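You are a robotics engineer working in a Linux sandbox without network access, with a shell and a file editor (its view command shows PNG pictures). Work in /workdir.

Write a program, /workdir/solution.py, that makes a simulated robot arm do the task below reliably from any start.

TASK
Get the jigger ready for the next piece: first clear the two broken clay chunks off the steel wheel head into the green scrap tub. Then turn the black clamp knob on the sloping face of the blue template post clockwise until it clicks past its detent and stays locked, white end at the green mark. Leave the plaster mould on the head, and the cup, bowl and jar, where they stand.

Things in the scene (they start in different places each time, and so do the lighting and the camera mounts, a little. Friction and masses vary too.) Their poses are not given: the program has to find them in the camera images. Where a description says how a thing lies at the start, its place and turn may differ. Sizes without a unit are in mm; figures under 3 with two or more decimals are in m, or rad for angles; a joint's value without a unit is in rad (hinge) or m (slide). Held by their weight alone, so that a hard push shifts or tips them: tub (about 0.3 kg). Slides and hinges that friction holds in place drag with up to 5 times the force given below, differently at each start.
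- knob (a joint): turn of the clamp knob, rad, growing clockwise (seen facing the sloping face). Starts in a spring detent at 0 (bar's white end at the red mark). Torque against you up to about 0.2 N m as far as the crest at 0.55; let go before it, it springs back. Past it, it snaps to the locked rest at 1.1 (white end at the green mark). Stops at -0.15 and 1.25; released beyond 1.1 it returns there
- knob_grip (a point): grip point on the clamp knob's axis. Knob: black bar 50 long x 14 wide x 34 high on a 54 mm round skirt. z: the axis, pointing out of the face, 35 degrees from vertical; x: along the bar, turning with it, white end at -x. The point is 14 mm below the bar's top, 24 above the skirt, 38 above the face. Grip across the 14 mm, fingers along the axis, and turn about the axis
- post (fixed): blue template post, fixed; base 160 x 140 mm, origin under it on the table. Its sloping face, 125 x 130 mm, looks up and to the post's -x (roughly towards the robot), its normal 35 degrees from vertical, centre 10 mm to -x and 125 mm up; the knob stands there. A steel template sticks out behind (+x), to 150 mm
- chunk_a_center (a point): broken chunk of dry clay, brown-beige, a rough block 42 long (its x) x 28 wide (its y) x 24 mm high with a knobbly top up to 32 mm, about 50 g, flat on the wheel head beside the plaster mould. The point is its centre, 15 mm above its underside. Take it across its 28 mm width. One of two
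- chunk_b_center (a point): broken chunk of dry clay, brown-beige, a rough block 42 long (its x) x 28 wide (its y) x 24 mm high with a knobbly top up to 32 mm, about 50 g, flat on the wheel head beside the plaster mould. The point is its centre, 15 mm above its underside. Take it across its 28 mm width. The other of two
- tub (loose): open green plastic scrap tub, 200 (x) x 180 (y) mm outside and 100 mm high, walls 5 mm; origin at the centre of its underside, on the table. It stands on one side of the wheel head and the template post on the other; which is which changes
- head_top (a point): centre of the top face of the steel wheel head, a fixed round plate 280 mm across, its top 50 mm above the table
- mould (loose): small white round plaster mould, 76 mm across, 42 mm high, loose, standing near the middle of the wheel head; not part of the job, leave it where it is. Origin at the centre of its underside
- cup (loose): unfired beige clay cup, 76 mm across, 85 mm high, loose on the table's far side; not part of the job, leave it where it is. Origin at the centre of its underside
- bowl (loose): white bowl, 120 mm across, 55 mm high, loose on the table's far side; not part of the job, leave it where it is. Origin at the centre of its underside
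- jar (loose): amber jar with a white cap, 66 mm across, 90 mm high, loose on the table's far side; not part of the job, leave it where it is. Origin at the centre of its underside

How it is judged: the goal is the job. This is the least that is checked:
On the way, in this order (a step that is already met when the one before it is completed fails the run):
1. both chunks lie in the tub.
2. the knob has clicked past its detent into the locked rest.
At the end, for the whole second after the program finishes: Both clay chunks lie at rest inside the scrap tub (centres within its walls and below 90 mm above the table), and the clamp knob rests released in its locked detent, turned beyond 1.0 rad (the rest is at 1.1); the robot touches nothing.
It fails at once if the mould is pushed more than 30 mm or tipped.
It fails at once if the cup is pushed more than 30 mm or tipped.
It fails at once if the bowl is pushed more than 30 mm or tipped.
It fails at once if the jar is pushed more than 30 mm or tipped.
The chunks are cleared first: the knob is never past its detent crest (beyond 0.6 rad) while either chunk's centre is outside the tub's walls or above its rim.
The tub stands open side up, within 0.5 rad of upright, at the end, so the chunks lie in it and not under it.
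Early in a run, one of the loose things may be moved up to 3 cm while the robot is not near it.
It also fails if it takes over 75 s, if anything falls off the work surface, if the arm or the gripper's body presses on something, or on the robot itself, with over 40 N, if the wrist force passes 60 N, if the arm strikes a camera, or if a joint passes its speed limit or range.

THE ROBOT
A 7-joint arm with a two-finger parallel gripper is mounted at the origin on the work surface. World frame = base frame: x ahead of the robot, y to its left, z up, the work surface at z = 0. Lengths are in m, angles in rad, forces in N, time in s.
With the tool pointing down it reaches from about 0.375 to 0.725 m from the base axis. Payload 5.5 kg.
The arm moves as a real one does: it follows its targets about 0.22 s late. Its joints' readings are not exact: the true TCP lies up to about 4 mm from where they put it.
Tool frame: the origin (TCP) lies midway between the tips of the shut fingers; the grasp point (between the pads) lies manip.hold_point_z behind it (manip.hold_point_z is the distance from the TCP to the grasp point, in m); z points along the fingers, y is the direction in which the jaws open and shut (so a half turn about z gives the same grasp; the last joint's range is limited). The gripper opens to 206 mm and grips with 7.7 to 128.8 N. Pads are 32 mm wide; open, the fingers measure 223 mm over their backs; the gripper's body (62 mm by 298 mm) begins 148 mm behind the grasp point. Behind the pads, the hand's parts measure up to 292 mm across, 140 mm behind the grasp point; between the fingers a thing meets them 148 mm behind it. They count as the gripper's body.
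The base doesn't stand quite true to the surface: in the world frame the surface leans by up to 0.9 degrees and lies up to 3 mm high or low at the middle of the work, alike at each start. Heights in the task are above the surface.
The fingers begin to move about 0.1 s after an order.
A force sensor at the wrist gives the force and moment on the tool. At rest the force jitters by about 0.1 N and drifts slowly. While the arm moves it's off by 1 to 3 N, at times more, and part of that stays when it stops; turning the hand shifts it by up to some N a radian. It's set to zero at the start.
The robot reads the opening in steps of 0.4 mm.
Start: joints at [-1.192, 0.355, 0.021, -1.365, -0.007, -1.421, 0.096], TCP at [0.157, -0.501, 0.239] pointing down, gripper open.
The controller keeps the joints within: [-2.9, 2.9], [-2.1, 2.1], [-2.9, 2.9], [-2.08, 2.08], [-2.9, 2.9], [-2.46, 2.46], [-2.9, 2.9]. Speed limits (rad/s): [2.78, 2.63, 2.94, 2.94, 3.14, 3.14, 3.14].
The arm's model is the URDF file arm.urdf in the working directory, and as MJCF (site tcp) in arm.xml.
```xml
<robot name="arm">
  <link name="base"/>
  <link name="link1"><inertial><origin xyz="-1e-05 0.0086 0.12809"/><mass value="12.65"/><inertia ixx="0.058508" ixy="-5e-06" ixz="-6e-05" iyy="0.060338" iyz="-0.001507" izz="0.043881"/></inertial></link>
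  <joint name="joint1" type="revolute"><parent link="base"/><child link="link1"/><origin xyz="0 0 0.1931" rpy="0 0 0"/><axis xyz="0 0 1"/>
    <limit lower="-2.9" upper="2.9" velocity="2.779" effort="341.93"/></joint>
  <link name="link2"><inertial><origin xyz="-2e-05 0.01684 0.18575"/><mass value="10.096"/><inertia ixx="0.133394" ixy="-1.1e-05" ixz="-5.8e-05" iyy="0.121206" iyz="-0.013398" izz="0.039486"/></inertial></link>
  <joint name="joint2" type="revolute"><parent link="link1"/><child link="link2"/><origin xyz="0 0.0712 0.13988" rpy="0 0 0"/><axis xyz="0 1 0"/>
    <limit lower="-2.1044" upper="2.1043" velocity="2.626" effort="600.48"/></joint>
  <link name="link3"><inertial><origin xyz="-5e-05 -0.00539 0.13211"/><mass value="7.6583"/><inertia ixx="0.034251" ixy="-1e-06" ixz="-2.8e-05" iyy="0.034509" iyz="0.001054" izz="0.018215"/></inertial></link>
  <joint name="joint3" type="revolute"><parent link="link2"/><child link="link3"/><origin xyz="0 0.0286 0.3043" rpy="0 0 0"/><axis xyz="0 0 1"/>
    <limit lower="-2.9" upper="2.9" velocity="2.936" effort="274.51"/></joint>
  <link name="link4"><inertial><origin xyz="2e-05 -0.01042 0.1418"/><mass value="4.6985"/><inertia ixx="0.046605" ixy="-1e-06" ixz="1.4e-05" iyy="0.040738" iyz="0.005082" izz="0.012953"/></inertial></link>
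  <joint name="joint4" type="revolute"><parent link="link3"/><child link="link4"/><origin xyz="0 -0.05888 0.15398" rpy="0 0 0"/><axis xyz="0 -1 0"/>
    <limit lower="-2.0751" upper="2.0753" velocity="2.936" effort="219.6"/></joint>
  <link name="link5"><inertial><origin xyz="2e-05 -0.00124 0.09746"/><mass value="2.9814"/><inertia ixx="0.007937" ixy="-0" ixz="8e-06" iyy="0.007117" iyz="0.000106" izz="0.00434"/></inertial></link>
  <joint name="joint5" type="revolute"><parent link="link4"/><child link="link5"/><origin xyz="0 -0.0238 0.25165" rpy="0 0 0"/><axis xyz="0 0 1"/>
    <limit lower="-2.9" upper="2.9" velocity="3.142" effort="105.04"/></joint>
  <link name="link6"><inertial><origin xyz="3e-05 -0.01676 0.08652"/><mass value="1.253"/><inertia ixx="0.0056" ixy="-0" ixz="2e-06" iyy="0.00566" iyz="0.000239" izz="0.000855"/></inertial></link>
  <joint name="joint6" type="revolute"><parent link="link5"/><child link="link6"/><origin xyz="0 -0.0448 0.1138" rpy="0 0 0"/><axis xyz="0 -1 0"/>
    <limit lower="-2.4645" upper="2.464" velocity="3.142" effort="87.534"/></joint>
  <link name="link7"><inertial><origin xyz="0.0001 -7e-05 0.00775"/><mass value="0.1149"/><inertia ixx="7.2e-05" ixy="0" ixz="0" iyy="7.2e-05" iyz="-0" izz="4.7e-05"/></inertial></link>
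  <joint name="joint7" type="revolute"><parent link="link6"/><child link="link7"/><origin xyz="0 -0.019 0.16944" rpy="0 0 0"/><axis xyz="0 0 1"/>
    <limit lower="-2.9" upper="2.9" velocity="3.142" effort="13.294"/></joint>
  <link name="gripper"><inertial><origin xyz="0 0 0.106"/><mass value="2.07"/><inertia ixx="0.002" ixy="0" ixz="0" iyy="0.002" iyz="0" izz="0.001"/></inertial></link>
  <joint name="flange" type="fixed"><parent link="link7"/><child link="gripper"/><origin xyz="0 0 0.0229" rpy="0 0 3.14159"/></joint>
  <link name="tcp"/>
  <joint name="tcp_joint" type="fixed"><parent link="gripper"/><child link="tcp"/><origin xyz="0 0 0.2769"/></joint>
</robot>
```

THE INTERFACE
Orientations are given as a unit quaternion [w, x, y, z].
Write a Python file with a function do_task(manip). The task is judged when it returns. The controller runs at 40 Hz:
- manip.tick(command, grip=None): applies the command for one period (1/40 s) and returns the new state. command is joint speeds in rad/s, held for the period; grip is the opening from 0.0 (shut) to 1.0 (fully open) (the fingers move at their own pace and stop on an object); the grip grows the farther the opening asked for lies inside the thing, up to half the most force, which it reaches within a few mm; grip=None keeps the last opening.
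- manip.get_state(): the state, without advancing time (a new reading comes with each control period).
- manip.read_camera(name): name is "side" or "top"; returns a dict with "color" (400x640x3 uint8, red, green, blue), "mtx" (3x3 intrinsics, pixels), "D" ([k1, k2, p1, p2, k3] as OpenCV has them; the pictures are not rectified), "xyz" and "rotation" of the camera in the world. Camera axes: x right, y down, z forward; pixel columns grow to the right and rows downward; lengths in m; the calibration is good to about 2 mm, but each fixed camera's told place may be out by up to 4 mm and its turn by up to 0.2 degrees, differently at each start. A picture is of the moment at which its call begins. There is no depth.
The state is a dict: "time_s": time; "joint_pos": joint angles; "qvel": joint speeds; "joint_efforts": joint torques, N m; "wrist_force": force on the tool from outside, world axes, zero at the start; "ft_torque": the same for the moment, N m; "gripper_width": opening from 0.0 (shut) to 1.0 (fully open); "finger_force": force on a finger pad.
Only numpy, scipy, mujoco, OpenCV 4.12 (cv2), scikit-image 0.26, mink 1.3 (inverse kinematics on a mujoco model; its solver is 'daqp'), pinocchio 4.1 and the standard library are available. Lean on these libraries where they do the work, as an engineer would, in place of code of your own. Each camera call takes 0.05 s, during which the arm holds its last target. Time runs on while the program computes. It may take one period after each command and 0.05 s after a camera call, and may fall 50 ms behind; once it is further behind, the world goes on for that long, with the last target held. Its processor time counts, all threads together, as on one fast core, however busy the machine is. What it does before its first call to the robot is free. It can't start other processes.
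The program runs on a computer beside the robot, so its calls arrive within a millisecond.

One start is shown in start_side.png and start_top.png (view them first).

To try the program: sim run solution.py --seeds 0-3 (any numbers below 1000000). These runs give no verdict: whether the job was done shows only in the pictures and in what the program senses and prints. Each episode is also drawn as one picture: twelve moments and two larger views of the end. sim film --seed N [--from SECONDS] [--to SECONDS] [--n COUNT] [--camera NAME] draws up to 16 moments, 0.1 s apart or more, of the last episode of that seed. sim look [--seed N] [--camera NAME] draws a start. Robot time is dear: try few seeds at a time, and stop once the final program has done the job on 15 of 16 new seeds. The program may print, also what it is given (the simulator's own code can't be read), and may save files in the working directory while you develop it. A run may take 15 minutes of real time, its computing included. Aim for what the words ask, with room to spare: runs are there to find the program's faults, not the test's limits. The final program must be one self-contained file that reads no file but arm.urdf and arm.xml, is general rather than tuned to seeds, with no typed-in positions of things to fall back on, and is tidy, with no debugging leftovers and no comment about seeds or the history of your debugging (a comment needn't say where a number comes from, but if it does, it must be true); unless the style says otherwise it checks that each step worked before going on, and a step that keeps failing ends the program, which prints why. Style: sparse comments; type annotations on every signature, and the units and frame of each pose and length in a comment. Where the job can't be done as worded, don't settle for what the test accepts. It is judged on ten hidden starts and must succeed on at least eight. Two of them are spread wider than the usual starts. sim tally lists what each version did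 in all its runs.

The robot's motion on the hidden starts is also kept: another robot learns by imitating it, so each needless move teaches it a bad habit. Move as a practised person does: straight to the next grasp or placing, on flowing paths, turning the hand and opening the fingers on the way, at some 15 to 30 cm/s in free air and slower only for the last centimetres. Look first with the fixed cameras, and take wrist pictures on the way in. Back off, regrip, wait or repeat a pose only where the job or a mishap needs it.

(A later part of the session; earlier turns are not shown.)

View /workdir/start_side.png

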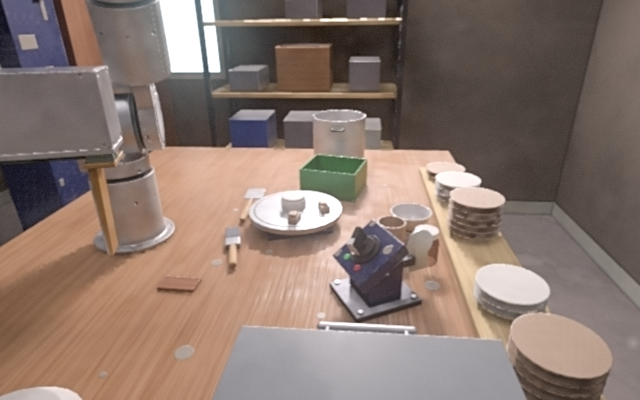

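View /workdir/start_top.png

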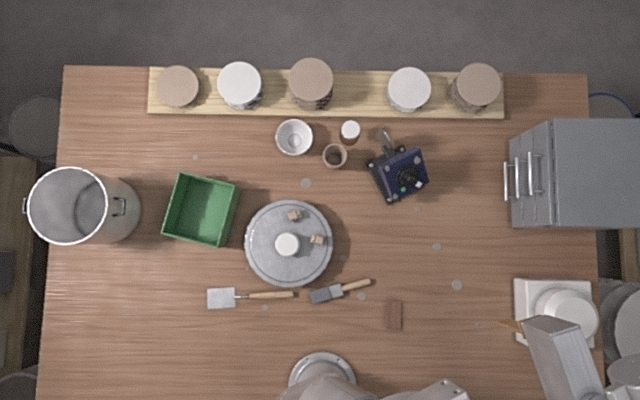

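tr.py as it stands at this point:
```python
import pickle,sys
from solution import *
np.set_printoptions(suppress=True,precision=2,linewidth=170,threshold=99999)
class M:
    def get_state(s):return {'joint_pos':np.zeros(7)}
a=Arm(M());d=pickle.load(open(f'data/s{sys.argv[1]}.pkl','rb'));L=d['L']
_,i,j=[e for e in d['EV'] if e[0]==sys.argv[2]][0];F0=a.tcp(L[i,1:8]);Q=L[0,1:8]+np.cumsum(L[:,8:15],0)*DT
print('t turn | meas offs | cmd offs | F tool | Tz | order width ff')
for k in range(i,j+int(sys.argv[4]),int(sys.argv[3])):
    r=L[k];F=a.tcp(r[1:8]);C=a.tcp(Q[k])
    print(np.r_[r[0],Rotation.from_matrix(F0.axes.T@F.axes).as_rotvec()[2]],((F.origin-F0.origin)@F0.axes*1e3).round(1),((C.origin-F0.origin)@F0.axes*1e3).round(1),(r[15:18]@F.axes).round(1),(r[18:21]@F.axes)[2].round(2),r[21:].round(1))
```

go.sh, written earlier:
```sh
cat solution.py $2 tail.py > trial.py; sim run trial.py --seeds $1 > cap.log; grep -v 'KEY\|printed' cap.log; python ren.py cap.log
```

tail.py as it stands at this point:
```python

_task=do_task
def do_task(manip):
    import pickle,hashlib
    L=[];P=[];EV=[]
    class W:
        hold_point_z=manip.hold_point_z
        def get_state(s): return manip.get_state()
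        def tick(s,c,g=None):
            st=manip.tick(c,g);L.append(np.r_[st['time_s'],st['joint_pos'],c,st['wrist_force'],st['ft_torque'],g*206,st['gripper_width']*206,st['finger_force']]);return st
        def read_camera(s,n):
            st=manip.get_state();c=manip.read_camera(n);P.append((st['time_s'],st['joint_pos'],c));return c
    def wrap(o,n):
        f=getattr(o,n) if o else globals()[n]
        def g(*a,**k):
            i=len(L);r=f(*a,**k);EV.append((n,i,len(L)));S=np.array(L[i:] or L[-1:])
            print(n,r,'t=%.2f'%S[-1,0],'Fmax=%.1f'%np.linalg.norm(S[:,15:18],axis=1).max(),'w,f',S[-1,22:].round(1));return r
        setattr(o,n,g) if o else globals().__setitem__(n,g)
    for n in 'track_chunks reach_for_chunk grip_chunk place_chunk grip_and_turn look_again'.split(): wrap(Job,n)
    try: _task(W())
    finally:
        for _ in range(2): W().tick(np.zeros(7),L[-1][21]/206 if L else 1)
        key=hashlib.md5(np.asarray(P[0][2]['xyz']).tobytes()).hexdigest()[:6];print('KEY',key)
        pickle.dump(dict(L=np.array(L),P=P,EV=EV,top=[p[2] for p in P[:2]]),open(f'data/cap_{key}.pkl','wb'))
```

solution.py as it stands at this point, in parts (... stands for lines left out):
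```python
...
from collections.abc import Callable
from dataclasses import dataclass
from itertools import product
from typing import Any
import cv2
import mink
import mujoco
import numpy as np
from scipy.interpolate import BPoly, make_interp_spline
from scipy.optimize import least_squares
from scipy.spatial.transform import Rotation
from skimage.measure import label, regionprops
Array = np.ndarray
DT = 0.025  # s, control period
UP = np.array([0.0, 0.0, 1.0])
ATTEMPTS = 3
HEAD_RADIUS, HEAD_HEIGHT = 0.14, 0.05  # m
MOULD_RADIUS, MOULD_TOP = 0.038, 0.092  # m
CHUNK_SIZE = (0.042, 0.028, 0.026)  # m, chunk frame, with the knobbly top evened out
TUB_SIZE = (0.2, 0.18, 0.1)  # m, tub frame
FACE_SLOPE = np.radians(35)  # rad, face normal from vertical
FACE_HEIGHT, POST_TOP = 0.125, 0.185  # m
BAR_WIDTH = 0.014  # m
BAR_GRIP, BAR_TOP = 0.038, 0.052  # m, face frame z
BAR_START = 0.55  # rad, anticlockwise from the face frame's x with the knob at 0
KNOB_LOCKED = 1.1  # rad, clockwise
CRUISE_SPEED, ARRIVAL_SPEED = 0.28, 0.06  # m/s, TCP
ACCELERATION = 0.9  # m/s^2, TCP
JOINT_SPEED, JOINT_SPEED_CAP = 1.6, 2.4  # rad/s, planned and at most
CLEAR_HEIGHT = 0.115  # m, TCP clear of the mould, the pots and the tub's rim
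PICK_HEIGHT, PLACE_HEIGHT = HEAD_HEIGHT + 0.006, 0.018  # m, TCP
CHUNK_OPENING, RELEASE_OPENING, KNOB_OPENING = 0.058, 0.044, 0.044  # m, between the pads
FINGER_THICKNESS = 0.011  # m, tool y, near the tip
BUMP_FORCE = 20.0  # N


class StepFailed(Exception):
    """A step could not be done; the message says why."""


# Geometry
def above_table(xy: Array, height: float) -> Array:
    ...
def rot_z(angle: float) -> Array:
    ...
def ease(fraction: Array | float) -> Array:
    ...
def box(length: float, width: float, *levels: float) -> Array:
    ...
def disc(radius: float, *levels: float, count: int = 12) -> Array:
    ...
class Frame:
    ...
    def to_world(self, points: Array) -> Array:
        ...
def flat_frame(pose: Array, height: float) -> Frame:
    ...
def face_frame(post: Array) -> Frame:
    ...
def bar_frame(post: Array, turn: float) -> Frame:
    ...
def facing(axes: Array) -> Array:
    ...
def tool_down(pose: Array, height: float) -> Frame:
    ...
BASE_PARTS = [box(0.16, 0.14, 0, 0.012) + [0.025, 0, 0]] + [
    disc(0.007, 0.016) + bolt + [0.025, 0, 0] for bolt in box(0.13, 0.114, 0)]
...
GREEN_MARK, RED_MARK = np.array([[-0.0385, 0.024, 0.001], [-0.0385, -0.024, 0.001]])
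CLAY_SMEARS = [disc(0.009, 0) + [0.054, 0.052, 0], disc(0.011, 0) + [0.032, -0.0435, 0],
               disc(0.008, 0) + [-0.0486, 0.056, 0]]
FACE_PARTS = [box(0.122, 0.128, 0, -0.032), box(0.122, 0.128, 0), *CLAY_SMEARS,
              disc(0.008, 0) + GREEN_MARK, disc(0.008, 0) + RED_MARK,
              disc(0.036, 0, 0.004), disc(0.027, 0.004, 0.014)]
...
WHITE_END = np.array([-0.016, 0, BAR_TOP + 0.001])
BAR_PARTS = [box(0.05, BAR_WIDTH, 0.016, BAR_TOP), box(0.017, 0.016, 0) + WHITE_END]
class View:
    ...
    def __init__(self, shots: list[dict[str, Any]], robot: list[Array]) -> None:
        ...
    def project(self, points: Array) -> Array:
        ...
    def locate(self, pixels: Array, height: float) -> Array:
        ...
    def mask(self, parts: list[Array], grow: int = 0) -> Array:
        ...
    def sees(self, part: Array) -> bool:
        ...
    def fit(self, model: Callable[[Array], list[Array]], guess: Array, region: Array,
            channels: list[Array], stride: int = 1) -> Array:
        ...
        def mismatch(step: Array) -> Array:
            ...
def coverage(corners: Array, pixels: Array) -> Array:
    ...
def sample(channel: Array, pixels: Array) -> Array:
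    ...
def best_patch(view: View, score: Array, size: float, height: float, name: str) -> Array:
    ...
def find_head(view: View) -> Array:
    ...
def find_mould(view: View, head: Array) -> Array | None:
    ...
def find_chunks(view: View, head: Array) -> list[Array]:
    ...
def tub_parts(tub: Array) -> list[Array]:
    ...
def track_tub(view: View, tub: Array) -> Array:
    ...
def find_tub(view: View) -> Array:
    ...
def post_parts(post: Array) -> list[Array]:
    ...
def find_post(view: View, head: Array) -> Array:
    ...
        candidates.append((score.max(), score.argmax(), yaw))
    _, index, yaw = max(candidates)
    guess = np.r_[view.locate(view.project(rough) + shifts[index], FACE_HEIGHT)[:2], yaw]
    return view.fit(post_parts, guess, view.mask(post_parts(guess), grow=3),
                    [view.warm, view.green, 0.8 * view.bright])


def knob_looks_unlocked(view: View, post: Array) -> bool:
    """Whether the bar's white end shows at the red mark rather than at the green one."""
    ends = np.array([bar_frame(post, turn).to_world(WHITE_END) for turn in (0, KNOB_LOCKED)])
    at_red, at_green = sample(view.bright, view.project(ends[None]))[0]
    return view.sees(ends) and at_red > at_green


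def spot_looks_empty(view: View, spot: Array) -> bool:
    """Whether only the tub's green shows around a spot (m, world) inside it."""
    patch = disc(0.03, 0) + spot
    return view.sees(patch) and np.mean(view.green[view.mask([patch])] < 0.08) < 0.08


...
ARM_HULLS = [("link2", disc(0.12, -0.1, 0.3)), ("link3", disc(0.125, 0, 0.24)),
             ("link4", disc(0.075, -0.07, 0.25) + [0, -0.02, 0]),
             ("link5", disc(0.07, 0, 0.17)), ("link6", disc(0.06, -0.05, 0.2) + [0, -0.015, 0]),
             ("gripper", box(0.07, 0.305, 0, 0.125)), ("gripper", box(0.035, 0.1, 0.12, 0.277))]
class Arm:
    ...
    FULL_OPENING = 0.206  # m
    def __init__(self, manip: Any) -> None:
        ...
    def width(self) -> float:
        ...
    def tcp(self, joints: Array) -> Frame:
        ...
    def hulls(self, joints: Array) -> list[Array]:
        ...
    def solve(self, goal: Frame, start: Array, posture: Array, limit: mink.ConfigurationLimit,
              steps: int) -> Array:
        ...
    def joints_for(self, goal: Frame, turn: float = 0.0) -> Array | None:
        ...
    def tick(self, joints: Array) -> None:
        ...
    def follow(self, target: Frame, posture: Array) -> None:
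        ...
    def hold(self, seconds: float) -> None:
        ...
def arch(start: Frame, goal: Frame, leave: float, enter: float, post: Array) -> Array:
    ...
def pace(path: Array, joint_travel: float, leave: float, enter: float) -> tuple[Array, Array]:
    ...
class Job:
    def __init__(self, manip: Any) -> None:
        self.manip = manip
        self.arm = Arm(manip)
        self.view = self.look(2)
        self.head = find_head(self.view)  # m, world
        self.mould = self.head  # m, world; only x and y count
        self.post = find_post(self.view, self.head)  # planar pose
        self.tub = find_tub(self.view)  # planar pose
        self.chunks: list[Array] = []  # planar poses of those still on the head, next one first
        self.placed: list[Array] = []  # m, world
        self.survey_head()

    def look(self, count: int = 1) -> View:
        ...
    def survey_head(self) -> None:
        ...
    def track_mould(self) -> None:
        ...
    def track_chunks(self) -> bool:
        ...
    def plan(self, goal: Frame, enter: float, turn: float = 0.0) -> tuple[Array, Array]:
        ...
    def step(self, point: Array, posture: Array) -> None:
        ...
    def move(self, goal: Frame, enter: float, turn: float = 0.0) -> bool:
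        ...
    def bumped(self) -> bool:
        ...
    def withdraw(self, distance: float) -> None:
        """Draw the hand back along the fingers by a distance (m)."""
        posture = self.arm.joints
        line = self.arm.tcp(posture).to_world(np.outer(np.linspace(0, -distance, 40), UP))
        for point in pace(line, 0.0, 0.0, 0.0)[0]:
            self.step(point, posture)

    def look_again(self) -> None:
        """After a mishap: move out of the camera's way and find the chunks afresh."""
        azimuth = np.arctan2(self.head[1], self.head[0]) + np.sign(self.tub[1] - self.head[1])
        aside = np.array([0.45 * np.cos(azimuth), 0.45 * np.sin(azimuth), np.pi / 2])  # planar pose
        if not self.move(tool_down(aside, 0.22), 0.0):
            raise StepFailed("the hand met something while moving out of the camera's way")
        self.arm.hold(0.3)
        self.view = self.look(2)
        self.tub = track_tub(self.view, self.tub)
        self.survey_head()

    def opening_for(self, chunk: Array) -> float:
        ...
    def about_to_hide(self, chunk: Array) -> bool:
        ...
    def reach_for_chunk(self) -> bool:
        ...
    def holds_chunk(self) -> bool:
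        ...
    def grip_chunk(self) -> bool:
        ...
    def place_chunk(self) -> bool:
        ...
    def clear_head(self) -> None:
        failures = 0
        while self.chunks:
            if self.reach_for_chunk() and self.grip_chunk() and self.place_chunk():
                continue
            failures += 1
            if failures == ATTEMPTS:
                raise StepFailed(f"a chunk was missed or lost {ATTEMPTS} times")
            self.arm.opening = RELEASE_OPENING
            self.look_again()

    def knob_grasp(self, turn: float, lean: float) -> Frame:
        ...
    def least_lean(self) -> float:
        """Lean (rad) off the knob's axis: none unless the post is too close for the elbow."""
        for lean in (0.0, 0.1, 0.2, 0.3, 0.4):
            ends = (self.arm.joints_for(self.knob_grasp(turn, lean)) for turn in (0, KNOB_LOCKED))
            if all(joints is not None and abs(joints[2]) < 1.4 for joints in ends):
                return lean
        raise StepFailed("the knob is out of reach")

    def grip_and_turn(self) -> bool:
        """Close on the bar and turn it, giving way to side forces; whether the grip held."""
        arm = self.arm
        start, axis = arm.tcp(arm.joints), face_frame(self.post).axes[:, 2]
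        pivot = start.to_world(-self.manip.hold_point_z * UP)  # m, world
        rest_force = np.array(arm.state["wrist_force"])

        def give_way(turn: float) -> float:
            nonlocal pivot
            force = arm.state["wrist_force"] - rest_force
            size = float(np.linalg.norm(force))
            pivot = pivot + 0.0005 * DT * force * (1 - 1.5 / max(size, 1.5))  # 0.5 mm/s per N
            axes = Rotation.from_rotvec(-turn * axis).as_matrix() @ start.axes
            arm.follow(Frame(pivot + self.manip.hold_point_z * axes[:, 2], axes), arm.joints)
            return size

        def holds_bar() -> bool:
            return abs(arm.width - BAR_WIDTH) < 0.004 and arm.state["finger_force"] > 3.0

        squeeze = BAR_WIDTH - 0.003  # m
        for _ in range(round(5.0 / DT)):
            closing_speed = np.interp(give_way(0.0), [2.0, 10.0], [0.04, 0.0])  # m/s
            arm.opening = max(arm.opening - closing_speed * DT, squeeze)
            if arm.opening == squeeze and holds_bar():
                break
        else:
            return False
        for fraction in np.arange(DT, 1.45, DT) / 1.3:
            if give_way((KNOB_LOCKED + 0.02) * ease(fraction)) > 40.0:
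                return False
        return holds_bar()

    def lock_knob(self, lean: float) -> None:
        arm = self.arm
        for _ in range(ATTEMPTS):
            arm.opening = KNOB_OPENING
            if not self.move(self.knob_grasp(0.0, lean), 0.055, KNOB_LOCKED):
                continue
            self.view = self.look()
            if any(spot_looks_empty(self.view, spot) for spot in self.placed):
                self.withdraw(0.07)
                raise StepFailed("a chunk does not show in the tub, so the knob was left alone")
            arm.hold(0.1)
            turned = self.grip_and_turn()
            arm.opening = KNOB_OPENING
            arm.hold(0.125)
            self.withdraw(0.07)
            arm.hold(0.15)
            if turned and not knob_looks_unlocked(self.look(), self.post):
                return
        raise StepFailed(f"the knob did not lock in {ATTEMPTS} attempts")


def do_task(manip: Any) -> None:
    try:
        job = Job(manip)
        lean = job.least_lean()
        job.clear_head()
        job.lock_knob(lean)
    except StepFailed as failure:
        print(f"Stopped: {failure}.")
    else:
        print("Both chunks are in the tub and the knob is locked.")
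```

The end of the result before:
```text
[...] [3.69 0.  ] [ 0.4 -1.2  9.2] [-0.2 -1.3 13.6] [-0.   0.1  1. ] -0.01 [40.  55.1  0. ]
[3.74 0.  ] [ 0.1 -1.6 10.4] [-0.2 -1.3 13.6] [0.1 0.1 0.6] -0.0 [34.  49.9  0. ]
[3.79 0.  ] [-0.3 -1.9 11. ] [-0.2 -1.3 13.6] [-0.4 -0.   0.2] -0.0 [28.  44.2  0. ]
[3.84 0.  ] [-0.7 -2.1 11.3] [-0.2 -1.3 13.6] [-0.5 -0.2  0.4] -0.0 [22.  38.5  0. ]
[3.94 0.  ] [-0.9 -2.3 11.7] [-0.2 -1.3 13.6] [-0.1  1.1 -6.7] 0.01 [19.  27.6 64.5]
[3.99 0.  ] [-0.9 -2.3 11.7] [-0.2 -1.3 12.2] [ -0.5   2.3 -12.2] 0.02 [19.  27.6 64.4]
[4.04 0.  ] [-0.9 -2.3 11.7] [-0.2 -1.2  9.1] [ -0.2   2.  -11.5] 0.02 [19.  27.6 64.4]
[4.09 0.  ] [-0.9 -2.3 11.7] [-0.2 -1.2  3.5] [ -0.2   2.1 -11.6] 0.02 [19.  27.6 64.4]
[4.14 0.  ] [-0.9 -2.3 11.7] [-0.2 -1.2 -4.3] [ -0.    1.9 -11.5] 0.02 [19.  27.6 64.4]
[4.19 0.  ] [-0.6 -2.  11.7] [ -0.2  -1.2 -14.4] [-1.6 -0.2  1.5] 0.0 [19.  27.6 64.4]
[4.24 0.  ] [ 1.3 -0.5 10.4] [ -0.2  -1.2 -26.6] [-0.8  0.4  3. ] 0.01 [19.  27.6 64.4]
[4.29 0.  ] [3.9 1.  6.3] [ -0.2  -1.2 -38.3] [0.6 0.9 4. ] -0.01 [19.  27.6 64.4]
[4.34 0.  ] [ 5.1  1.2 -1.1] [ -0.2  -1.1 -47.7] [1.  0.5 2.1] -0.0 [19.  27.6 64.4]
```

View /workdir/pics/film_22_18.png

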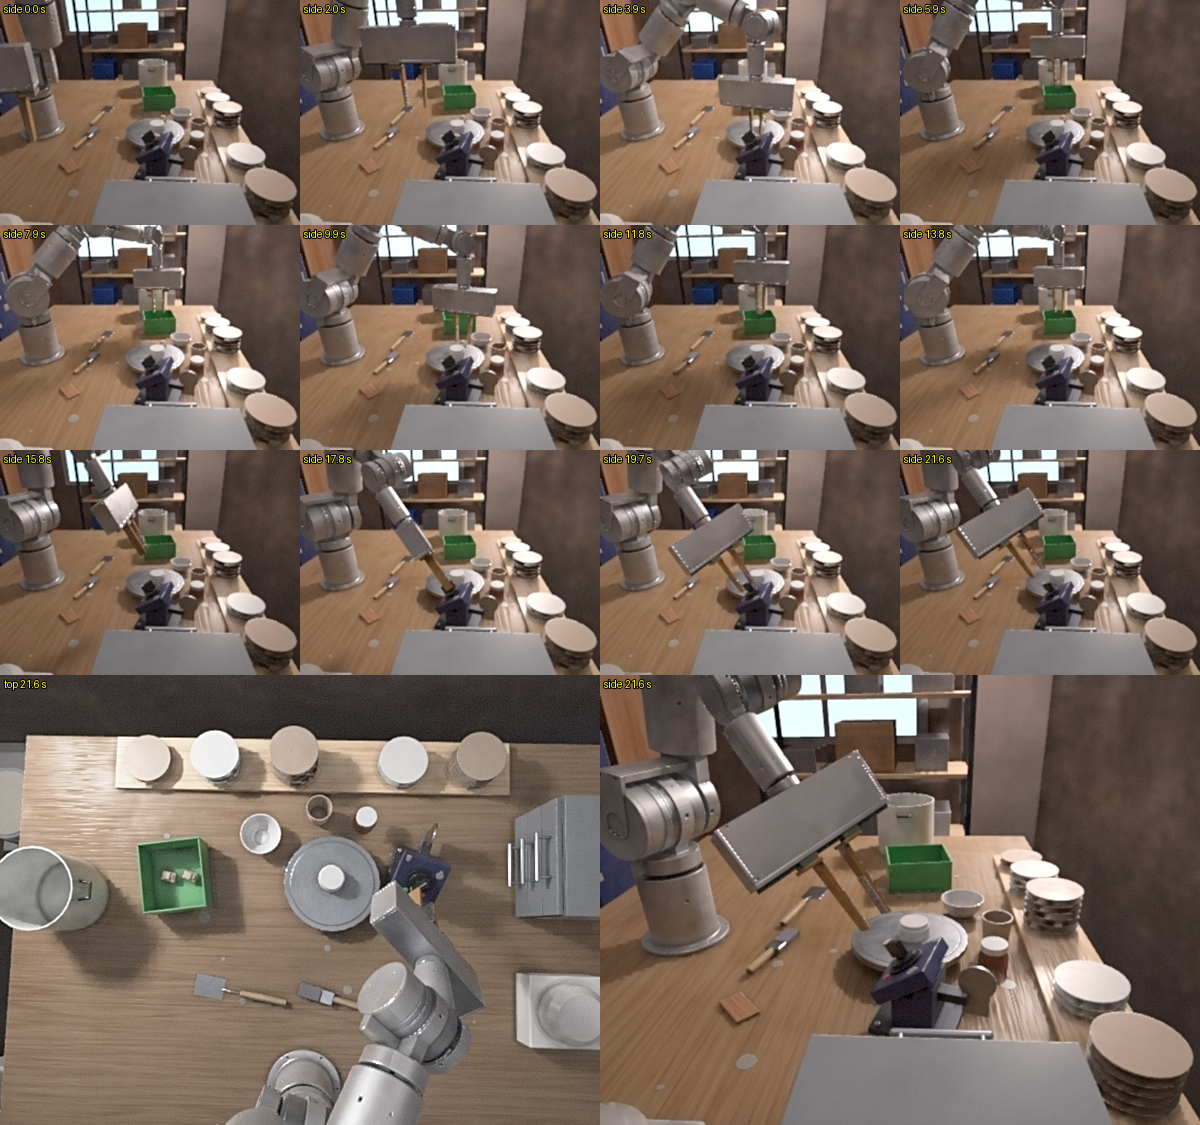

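```bash
cd /workdir; python - <<'E'
s=open('solution.py').read()
def rep(a,b):
    global s
    assert s.count(a)==1,a
    s=s.replace(a,b)
rep('''BUMP_FORCE = 20.0  # N
''','''BUMP_FORCE, JAM_FORCE = 25.0, 45.0  # N
SIDE_GIVE, AXIAL_GIVE = 7e-4, 1e-4  # m/s per N; the arm is far stiffer along the fingers
CLICK_TORQUE = 0.08  # N m, least fall in the knob's resistance past the crest
''')
a=s.index('    def grip_and_turn');b=s.index('def do_task')
s=s[:a]+'''    def grip_and_turn(self) -> bool:
        """Close on the bar and turn it, giving way to forces; whether the click was felt."""
        arm = self.arm
        start, axis = arm.tcp(arm.joints), face_frame(self.post).axes[:, 2]
        pivot = start.to_world(-self.manip.hold_point_z * UP)  # m, world
        rest_force = np.array(arm.state["wrist_force"])

        def give_way(turn: float) -> float:
            nonlocal pivot
            axes = Rotation.from_rotvec(-turn * axis).as_matrix() @ start.axes
            force = (arm.state["wrist_force"] - rest_force) @ axes  # N, tool frame
            excess = force - np.clip(force, -1.0, 1.0)
            pivot = pivot + DT * axes @ (excess * [SIDE_GIVE, SIDE_GIVE, AXIAL_GIVE])
            arm.follow(Frame(pivot + self.manip.hold_point_z * axes[:, 2], axes), arm.joints)
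            return float(np.linalg.norm(force))

        def holds_bar() -> bool:
            return abs(arm.width - BAR_WIDTH) < 0.004 and arm.state["finger_force"] > 5.0

        squeeze = BAR_WIDTH - 0.0012  # m
        for _ in range(round(5.0 / DT)):
            closing_speed = np.interp(give_way(0.0), [3.0, 12.0], [0.04, 0.0])  # m/s
            arm.opening = max(arm.opening - closing_speed * DT, squeeze)
            if arm.opening == squeeze and holds_bar():
                break
        else:
            return False
        resistance = []  # N m, about the fingers
        for fraction in np.arange(DT, 1.45, DT) / 1.3:
            if give_way((KNOB_LOCKED + 0.02) * ease(fraction)) > JAM_FORCE:
                return False
            resistance.append(-arm.tcp(arm.joints).axes[:, 2] @ arm.state["ft_torque"])
        peak = int(np.argmax(resistance[:2 * len(resistance) // 3]))
        return holds_bar() and resistance[peak] - min(resistance[peak:]) > CLICK_TORQUE

    def try_knob(self, lean: float) -> bool:
        """One go at the knob, ending clear of it; whether the click was felt."""
        arm = self.arm
        arm.opening = KNOB_OPENING
        if not self.move(self.knob_grasp(0.0, lean), 0.055, KNOB_LOCKED):
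            return False
        self.view = self.look()
        if any(spot_looks_empty(self.view, spot) for spot in self.placed):
            self.withdraw(0.07)
            raise StepFailed("a chunk does not show in the tub, so the knob was left alone")
        arm.hold(0.1)
        clicked = self.grip_and_turn()
        arm.opening = KNOB_OPENING
        arm.hold(0.125)
        self.withdraw(0.07)
        arm.hold(0.15)
        return clicked

    def lock_knob(self, lean: float) -> None:
        for _ in range(ATTEMPTS):
            if self.try_knob(lean) and knob_is_locked(self.look(), self.post) is not False:
                return
            self.look_from_aside()
            locked = knob_is_locked(self.view, self.post)
            if locked is None:
                raise StepFailed("no click was felt and the knob can't be seen")
            if locked:
                return
        raise StepFailed(f"the knob did not lock in {ATTEMPTS} attempts")


'''+s[b:]
a=s.index('def knob_looks_unlocked');b=s.index('def spot_looks')
s=s[:a]+'''def knob_is_locked(view: View, post: Array) -> bool | None:
    """Whether the bar's white end is at the green mark rather than the red; None if hidden."""
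    ends = np.array([bar_frame(post, turn).to_world(WHITE_END) for turn in (0, KNOB_LOCKED)])
    at_red, at_green = sample(view.bright - np.abs(view.warm), view.project(ends[None]))[0]
    return bool(at_green > at_red) if view.sees(ends) else None


'''+s[b:]
rep('''look_again(self) -> None:
        """After a mishap: move out of the camera's way and find the chunks afresh."""''','''look_from_aside(self) -> None:
        """After a mishap: move out of the camera's way and take a fresh view."""''')
rep('''        self.view = self.look(2)
        self.tub = track_tub(self.view, self.tub)
        self.survey_head()
''','''        self.view = self.look(2)
''')
rep('''            self.look_again()
''','''            self.look_from_aside()
            self.survey_head()
''')
open('solution.py','w').write(s)
t=open('tail.py').read().replace('look_again','look_from_aside').replace("    try: _task","""    wrap(None,'knob_is_locked');wrap(Job,'least_lean') if 0 else 0
    tt=track_tub
    def tt2(v,t):
        r=tt(v,t)
        if L: print('  tub shift',((r-t)*1e3).round(0),'hidden %.2f'%v.hidden[v.mask(tub_parts(t),14)].mean())
        return r
    globals()['track_tub']=tt2
    fc=find_chunks
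    def fc2(v,h):
        r=fc(v,h);m=find_mould(v,h);print('  chunks',np.round(r,3).tolist(),'mould',m if m is None else m[:2].round(3));return r
    globals()['find_chunks']=fc2
    try: _task""")
open('tail.py','w').write(t)
E
sh go.sh 20-24
```

```text
seed 20: ran (20.62 s, 0.14 s of it while the program computed)
  peaks (forces smoothed over 0.04 s; joint_speed as a share of its limit): {'wrist_N': 22.36, 'joint_speed': 0.5}
      chunks [[0.638, -0.022, 0.388], [0.632, -0.118, -1.134]] mould [ 0.547 -0.077]
      chunks [[0.639, -0.022, 0.376], [0.631, -0.118, -1.118]] mould [ 0.547 -0.077]
    track_chunks False t=2.22 Fmax=1.1 w,f [58.2  0. ]
    reach_for_chunk True t=3.27 Fmax=3.5 w,f [58.2  0. ]
      tub shift [  0. -24.  19.] hidden 0.33
    grip_chunk True t=3.69 Fmax=6.6 w,f [27.6 64.5]
    place_chunk True t=6.69 Fmax=11.2 w,f [29.5  0. ]
      chunks [[0.638, -0.022, 0.411]] mould [ 0.472 -0.075]
    track_chunks False t=8.09 Fmax=2.0 w,f [58.2  0. ]
    reach_for_chunk True t=9.32 Fmax=3.7 w,f [58.2  0. ]
      tub shift [-0. -0. -8.] hidden 0.36
    grip_chunk True t=9.74 Fmax=7.4 w,f [27.6 64.5]
    place_chunk True t=12.24 Fmax=12.1 w,f [29.5  0. ]
    grip_and_turn True t=18.27 Fmax=24.6 w,f [14.  47.6]
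    knob_is_locked None t=19.22 Fmax=1.0 w,f [43.8  0. ]
    Both chunks are in the tub and the knob is locked.
seed 21: ran (19.29 s, 0.17 s of it while the program computed)
  peaks (forces smoothed over 0.04 s; joint_speed as a share of its limit): {'wrist_N': 32.01, 'joint_speed': 0.51}
      chunks [[0.562, -0.019, -0.811], [0.516, -0.091, -1.35]] mould [ 0.469 -0.006]
      chunks [[0.562, -0.019, -0.853], [0.516, -0.091, -1.395]] mould [ 0.469 -0.006]
    track_chunks False t=2.07 Fmax=0.7 w,f [58.2  0. ]
    reach_for_chunk True t=3.02 Fmax=3.0 w,f [58.2  0. ]
      tub shift [ 16. -27.  12.] hidden 0.00
    grip_chunk True t=3.44 Fmax=12.4 w,f [27.6 64.5]
    place_chunk True t=6.24 Fmax=20.6 w,f [29.5  0. ]
      chunks [[0.562, -0.018, -0.782]] mould [ 0.469 -0.007]
    track_chunks False t=7.57 Fmax=2.0 w,f [58.2  0. ]
    reach_for_chunk True t=8.54 Fmax=3.8 w,f [58.2  0. ]
      tub shift [ -0.  -1. -11.] hidden 0.29
    grip_chunk True t=8.97 Fmax=9.6 w,f [27.6 64.5]
    place_chunk True t=11.27 Fmax=17.1 w,f [29.5  0. ]
    grip_and_turn True t=16.94 Fmax=34.4 w,f [14.  47.6]
    knob_is_locked None t=17.89 Fmax=1.0 w,f [43.8  0. ]
    Both chunks are in the tub and the knob is locked.
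seed 22: ran (19.69 s, 0.14 s of it while the program computed)
  peaks (forces smoothed over 0.04 s; joint_speed as a share of its limit): {'wrist_N': 33.04, 'joint_speed': 0.36}
      chunks [[0.623, 0.208, 1.136], [0.536, 0.017, 0.126]] mould [0.561 0.125]
      chunks [[0.623, 0.208, 1.137], [0.536, 0.017, 0.124]] mould [0.561 0.125]
    track_chunks False t=2.04 Fmax=1.5 w,f [58.2  0. ]
    reach_for_chunk True t=3.34 Fmax=2.6 w,f [58.2  0. ]
      tub shift [ 0.  0. -2.] hidden 0.03
    grip_chunk True t=3.77 Fmax=9.1 w,f [27.6 64.5]
    place_chunk True t=6.74 Fmax=14.3 w,f [29.5  0. ]
      chunks [[0.622, 0.208, 1.128]] mould [0.561 0.125]
    track_chunks False t=8.12 Fmax=1.3 w,f [58.2  0. ]
    reach_for_chunk True t=8.87 Fmax=4.1 w,f [58.2  0. ]
      tub shift [0. 0. 0.] hidden 0.88
    grip_chunk True t=9.29 Fmax=6.3 w,f [27.6 64.6]
    place_chunk True t=11.44 Fmax=12.8 w,f [29.5  0. ]
    grip_and_turn True t=17.34 Fmax=35.5 w,f [14.  47.5]
    knob_is_locked None t=18.29 Fmax=0.8 w,f [43.8  0. ]
    Both chunks are in the tub and the knob is locked.
seed 23: ran (43.68 s, 0.18 s of it while the program computed)
  peaks (forces smoothed over 0.04 s; joint_speed as a share of its limit): {'wrist_N': 52.61, 'joint_speed': 0.62}
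      chunks [[0.663, -0.014, 0.365], [0.551, -0.14, -1.1]] mould [ 0.563 -0.045]
      chunks [[0.663, -0.013, 0.381], [0.551, -0.139, -1.034]] mould [ 0.563 -0.045]
    track_chunks False t=2.06 Fmax=0.7 w,f [58.2  0. ]
    reach_for_chunk True t=3.01 Fmax=3.4 w,f [58.2  0. ]
      tub shift [ 11. -20. -11.] hidden 0.30
    grip_chunk True t=3.43 Fmax=9.0 w,f [27.6 64.5]
    place_chunk True t=6.03 Fmax=11.8 w,f [29.5  0. ]
      chunks [[0.663, -0.013, 0.369]] mould [ 0.564 -0.045]
    track_chunks False t=7.63 Fmax=2.0 w,f [58.2  0. ]
    reach_for_chunk True t=8.86 Fmax=3.7 w,f [58.2  0. ]
      tub shift [-0. -1.  8.] hidden 0.00
    grip_chunk True t=9.28 Fmax=5.8 w,f [27.6 64.5]
    place_chunk True t=12.16 Fmax=10.3 w,f [29.5  0. ]
    grip_and_turn False t=17.93 Fmax=56.7 w,f [14.  47.3]
    look_from_aside None t=22.38 Fmax=4.1 w,f [43.8  0. ]
    knob_is_locked False t=22.38 Fmax=1.6 w,f [43.8  0. ]
    grip_and_turn False t=27.88 Fmax=54.2 w,f [14.  47.4]
    look_from_aside None t=32.33 Fmax=3.9 w,f [43.8  0. ]
    knob_is_locked False t=32.33 Fmax=1.7 w,f [43.8  0. ]
    grip_and_turn False t=37.78 Fmax=58.3 w,f [14.  47.4]
    look_from_aside None t=42.23 Fmax=3.9 w,f [43.8  0. ]
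    knob_is_locked False t=42.23 Fmax=1.9 w,f [43.8  0. ]
    Stopped: the knob did not lock in 3 attempts.
seed 24: stopped at 27.42 s: the force at the wrist passed 60 N (27.42 s, 0.17 s of it while the program computed)
  peaks (forces smoothed over 0.04 s; joint_speed as a share of its limit): {'wrist_N': 61.15, 'joint_speed': 0.58}
      chunks [[0.504, -0.024, -0.827], [0.445, 0.136, 1.199]] mould [0.445 0.049]
      chunks [[0.504, -0.024, -0.823], [0.446, 0.134, 1.174]] mould [0.446 0.049]
    track_chunks False t=2.32 Fmax=2.2 w,f [58.2  0. ]
    reach_for_chunk True t=3.57 Fmax=3.8 w,f [58.2  0. ]
      tub shift [-11. -29.  10.] hidden 0.00
    grip_chunk True t=3.99 Fmax=16.4 w,f [28.  62.7]
    place_chunk True t=7.32 Fmax=19.3 w,f [29.8  0. ]
      chunks [] mould None
    track_chunks False t=7.34 Fmax=0.8 w,f [33.6  0. ]
    reach_for_chunk True t=9.74 Fmax=3.6 w,f [58.2  0. ]
      tub shift [  1.  -1. -19.] hidden 0.04
    grip_chunk True t=10.17 Fmax=12.1 w,f [27.6 64.5]
    place_chunk True t=12.64 Fmax=18.4 w,f [29.5  0. ]
    grip_and_turn False t=17.79 Fmax=60.9 w,f [14.  46.5]
    look_from_aside None t=22.02 Fmax=3.6 w,f [43.8  0. ]
    knob_is_locked False t=22.02 Fmax=0.3 w,f [43.8  0. ]
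    grip_and_turn False t=27.39 Fmax=65.9 w,f [14.  46.9]
seed 20 drawn, picture: /workdir/pics/film_27_20.png
seed 21 drawn, picture: /workdir/pics/film_27_21.png
seed 22 drawn, picture: /workdir/pics/film_27_22.png
seed 23 drawn, picture: /workdir/pics/film_27_23.png
seed 24 drawn, picture: /workdir/pics/film_27_24.png
5 run
```

```bash
cd /workdir; python tr.py 23 grip_and_turn 1 4 | tail -32; python tr.py 22 grip_and_turn 2 4 | tail -42; ls data | grep -c . ; ls data/s24* 
```

```text
[17.26 -0.  ] [0.5 5.2 4.1] [0.3 4.  3.8] [-1.4  4.  -4.5] 0.07 [18.1 18.1  2.4]
[17.28 -0.  ] [0.6 5.2 4.2] [0.3 4.1 3.8] [-1.   3.1 -3.8] 0.07 [17.9 18.1  1.9]
[17.31 -0.  ] [0.6 5.2 4.3] [0.2 4.2 3.8] [-0.2  2.6 -3.4] 0.06 [17.4 18.1  1.7]
[17.33 -0.  ] [0.6 5.2 4.4] [0.2 4.2 3.8] [ 0.1  1.8 -3. ] 0.06 [16.8 18.1  1.4]
[17.36 -0.  ] [0.7 5.2 4.5] [0.2 4.3 3.7] [ 0.1  2.4 -3.1] 0.06 [16.1 18.1  1.6]
[17.38 -0.  ] [0.7 5.2 4.5] [0.2 4.3 3.7] [ 0.1  4.4 -5.2] 0.08 [15.3 18.1  2.7]
[17.41 -0.  ] [0.6 5.3 4.5] [0.2 4.4 3.7] [ 0.7  4.7 -3.4] 0.06 [14.6 17.8  2.8]
[17.43 -0.  ] [0.6 5.5 4.4] [0.2 4.5 3.7] [0.8 4.1 0.9] 0.04 [14.2 17.4  2.4]
[17.46 -0.  ] [0.6 5.8 4.4] [0.2 4.5 3.7] [0.6 4.6 4.2] 0.06 [13.7 17.   2.7]
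[17.48 -0.  ] [0.6 6.  4.4] [0.2 4.6 3.7] [1.  5.8 5.8] 0.06 [12.9 16.2  3.4]
[17.51 -0.  ] [0.6 6.3 4.4] [0.2 4.7 3.7] [1.2 7.7 5.8] 0.07 [12.8 15.5  4.2]
[17.53 -0.  ] [0.7 6.6 4.4] [0.2 4.9 3.7] [0.6 8.2 6. ] 0.07 [12.8 15.1  4.5]
[17.56 -0.  ] [0.7 6.9 4.4] [0.2 5.  3.8] [0.4 8.9 6.6] 0.08 [12.8 14.7  4.8]
[17.58 -0.  ] [0.7 7.1 4.4] [0.2 5.2 3.8] [-0.2 10.1  8.9] 0.08 [12.8 14.  15.1]
[17.61 -0.  ] [0.7 7.2 4.4] [0.2 5.4 3.8] [-0.3  4.5  5.7] 0.04 [12.8 14.  45.6]
[17.63 -0.  ] [0.7 7.2 4.4] [0.2 5.4 3.8] [-0.8  6.1  4.3] 0.04 [12.8 14.  47.9]
[17.66 -0.  ] [0.7 7.2 4.4] [0.2 5.6 3.8] [0.6 6.1 1.9] 0.02 [12.8 14.  47.7]
[17.68 -0.  ] [0.6 7.2 4.4] [0.2 5.7 3.8] [1.9 6.  1. ] -0.01 [12.8 14.  47.7]
[17.71 -0.  ] [0.7 7.2 4.4] [0.2 5.8 3.8] [1.4 5.6 0.4] -0.02 [12.8 14.  47.6]
[17.73 -0.  ] [0.7 7.2 4.4] [0.2 5.9 3.8] [-0.8  3.4 -2.2] -0.02 [12.8 14.  47.4]
[17.76  0.  ] [0.7 7.2 4.5] [0.2 5.9 3.8] [-2.9  0.6 -5. ] -0.03 [12.8 14.  47.3]
[17.78  0.  ] [0.8 7.3 4.5] [0.2 6.  3.8] [-6.  -1.7 -8.2] -0.04 [12.8 14.  47.3]
[17.81  0.01] [0.8 7.3 4.5] [0.1 5.9 3.8] [ -9.7  -5.3 -11.5] -0.05 [12.8 14.  47. ]
[17.83  0.01] [0.8 7.3 4.5] [-0.1  5.9  3.7] [-10.5  -8.  -16.5] -0.06 [12.8 14.  47.2]
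[17.86  0.02] [0.8 7.3 4.6] [-0.3  5.8  3.7] [ -7.5  -7.7 -24.5] -0.07 [12.8 14.  47.4]
[17.88  0.03] [0.8 7.3 4.7] [-0.4  5.7  3.6] [ -3.9  -7.3 -38.3] -0.07 [12.8 14.  47.4]
[17.91  0.04] [0.7 7.2 4.8] [-0.5  5.6  3.5] [ -0.9  -8.1 -51.8] -0.09 [12.8 14.  47.3]
[17.93  0.05] [0.7 7.2 4.8] [-0.5  5.5  3.4] [  0.8  -8.3 -56.1] -0.1 [12.8 14.  47.3]
[17.96  0.07] [0.7 7.2 4.8] [-0.5  5.5  3.4] [  2.4  -8.1 -54.6] -0.11 [44.  14.  47.4]
[17.98  0.08] [0.6 7.1 4.7] [-0.5  5.5  3.4] [  3.3  -7.8 -51.5] -0.11 [44.  14.  47.4]
[18.01  0.1 ] [0.6 7.1 4.7] [-0.5  5.5  3.4] [  2.8  -5.5 -48.1] -0.11 [44.  14.  47.7]
[18.03  0.11] [0.6 7.  4.7] [-0.5  5.5  3.4] [  3.3  -2.1 -44.7] -0.11 [44.  14.  47.8]
[15.37  0.  ] [0.4 1.3 3.1] [-0.4 -0.8  4.8] [ 0.5  0.2 -0.1] 0.01 [34.  39.3  0. ]
[15.42  0.  ] [0.5 1.3 3.3] [-0.4 -0.8  4.8] [ 0.2  0.5 -0.2] 0.01 [32.  37.4  0. ]
[15.47  0.  ] [0.5 1.3 3.5] [-0.4 -0.8  4.8] [ 0.2  0.4 -0.2] 0.0 [30.  35.5  0. ]
[15.52  0.  ] [0.4 1.1 3.7] [-0.4 -0.8  4.8] [ 0.4  0.2 -0.2] 0.0 [28.  33.6  0. ]
[15.57  0.  ] [0.3 0.9 3.9] [-0.4 -0.8  4.8] [ 0.   0.3 -0.2] 0.01 [26.  31.4  0. ]
[15.62  0.  ] [0.  0.6 4.1] [-0.4 -0.8  4.8] [ 0.3  0.3 -0.3] 0.01 [24.  29.5  0. ]
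[15.67  0.  ] [-0.2  0.3  4.2] [-0.4 -0.8  4.8] [ 0.1  0.3 -0.1] 0.01 [22.  27.6  0. ]
[15.72  0.  ] [-0.3  0.2  4.3] [-0.4 -0.8  4.8] [-0.1  0.3 -0.1] 0.01 [20.  25.3  0. ]
[15.77  0.  ] [-0.3  0.2  4.4] [-0.4 -0.8  4.8] [ 0.1  0.3 -0.3] 0.01 [18.  23.4  0. ]
[15.82  0.  ] [-0.3  0.1  4.4] [-0.4 -0.8  4.8] [ 0.1  0.4 -0. ] 0.01 [16.  21.5  0. ]
[15.87  0.  ] [-0.4 -0.1  4.5] [-0.4 -0.8  4.8] [-3.3 -3.8 -3.4] 0.02 [14.  19.6  2. ]
[15.92  0.  ] [-0.7 -0.7  4.6] [-0.5 -1.   4.8] [  3.  -16.5 -16.4] 0.03 [12.8 17.8  8.1]
[15.97  0.  ] [-0.8 -1.6  4.8] [-0.4 -1.6  4.7] [  3.  -19.1 -19.1] -0.03 [12.8 15.5  9.3]
[16.02  0.  ] [-0.9 -2.5  5. ] [-0.3 -2.2  4.6] [  4.9 -18.8 -18.7] -0.01 [12.8 14.   9.3]
[16.07  0.  ] [-0.8 -2.6  5. ] [-0.2 -2.7  4.5] [  2.7  -8.4 -24. ] -0.07 [12.8 14.  46.7]
[16.12  0.01] [-0.7 -2.7  5.1] [-0.2 -2.9  4.3] [ -7.8  -1.2 -29.1] -0.06 [12.8 14.  47.3]
[16.17  0.02] [-0.6 -2.7  5.1] [-0.5 -2.9  4.2] [-14.4  -0.2 -32.2] -0.07 [12.8 14.  46.7]
[16.22  0.03] [-0.7 -2.8  5. ] [-0.9 -2.9  4. ] [ -7.7   2.7 -14.1] -0.08 [12.8 14.  47.2]
[16.27  0.05] [-0.7 -2.9  4.9] [-1.2 -2.8  4. ] [-9.3  6.5  4.3] -0.1 [12.8 14.  47.3]
[16.32  0.08] [-0.8 -3.   4.8] [-1.4 -2.6  4. ] [-3.3 10.6 10.3] -0.11 [12.8 14.  47.5]
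[16.37  0.12] [-0.8 -3.1  4.9] [-1.5 -2.3  4.1] [ 2.8 12.1  5.8] -0.13 [12.8 14.  47.3]
[16.42  0.16] [-0.9 -3.1  4.9] [-1.5 -1.9  4.1] [0.5 1.2 0.8] -0.18 [12.8 14.  46.2]
[16.47  0.2 ] [-0.9 -3.1  5. ] [-1.5 -2.   4.1] [  1.3  -1.7 -14.4] -0.19 [12.8 14.  47.1]
[16.52  0.25] [-0.9 -3.2  5. ] [-1.5 -2.   4. ] [  2.9  -3.3 -16.4] -0.22 [12.8 14.  46.8]
[16.57  0.31] [-0.9 -3.3  5. ] [-1.4 -2.1  3.9] [  2.2  -4.  -11.3] -0.2 [12.8 14.  46.9]
[16.62  0.36] [-0.9 -3.4  5. ] [-1.3 -2.2  3.8] [  1.5  -4.6 -12.3] -0.18 [12.8 14.  46.9]
[16.67  0.42] [-0.8 -3.5  5. ] [-1.2 -2.3  3.8] [  1.3  -5.3 -13.5] -0.16 [12.8 14.  46.9]
[16.72  0.48] [-0.8 -3.6  5. ] [-1.1 -2.4  3.7] [  1.4  -5.3 -13.7] -0.12 [12.8 14.  47. ]
[16.77  0.54] [-0.8 -3.7  5. ] [-1.  -2.5  3.6] [  1.4  -5.4 -11.9] -0.08 [12.8 14.  47. ]
[16.82  0.61] [-0.7 -3.8  5. ] [-0.9 -2.6  3.6] [ 0.7 -5.  -9. ] -0.02 [12.8 14.  47.1]
[16.87  0.67] [-0.6 -3.9  5. ] [-0.8 -2.7  3.6] [ 0.3 -4.2 -7.3] 0.02 [12.8 14.  47.1]
[16.92  0.73] [-0.6 -4.   4.9] [-0.7 -2.7  3.5] [ 0.2 -3.8 -4.9] 0.06 [12.8 14.  47.2]
[16.97  0.79] [-0.5 -4.1  4.9] [-0.7 -2.8  3.5] [-0.4 -2.6 -3.8] 0.08 [12.8 14.  47.2]
[17.02  0.84] [-0.4 -4.2  4.9] [-0.6 -2.8  3.5] [ 0.4 -2.3 -3.6] 0.07 [12.8 14.  47.3]
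[17.07  0.89] [-0.3 -4.2  4.9] [-0.6 -2.8  3.5] [ 0.5 -3.  -2.2] 0.1 [12.8 14.  47.3]
[17.12  0.94] [-0.2 -4.3  4.9] [-0.5 -2.8  3.4] [ 0.7 -2.8 -1.8] 0.08 [12.8 14.  47.3]
[17.17  0.98] [-0.2 -4.3  4.9] [-0.5 -2.9  3.4] [ 0.5 -3.3 -1.7] 0.07 [12.8 14.  47.4]
[17.22  1.02] [-0.1 -4.4  4.9] [-0.4 -2.9  3.4] [ 0.5 -2.3 -1. ] 0.06 [12.8 14.  47.4]
[17.27  1.04] [-0.  -4.4  4.9] [-0.4 -2.9  3.4] [ 0.2 -3.3 -0.9] 0.01 [12.8 14.  47.4]
[17.32  1.07] [-0.  -4.4  4.9] [-0.3 -2.9  3.4] [ 0.1 -2.7 -0.5] -0.0 [12.8 14.  47.4]
[17.37  1.08] [ 0.  -4.4  4.9] [-0.3 -2.9  3.4] [ 0.4 -2.4  1.3] -0.01 [44.  14.  47.5]
[17.42  1.09] [ 0.1 -4.4  4.8] [-0.3 -2.9  3.4] [ 1.1 -1.2 13.5] -0.03 [44.  14.  47.5]
25
ls: cannot access 'data/s24*': No such file or directory
```

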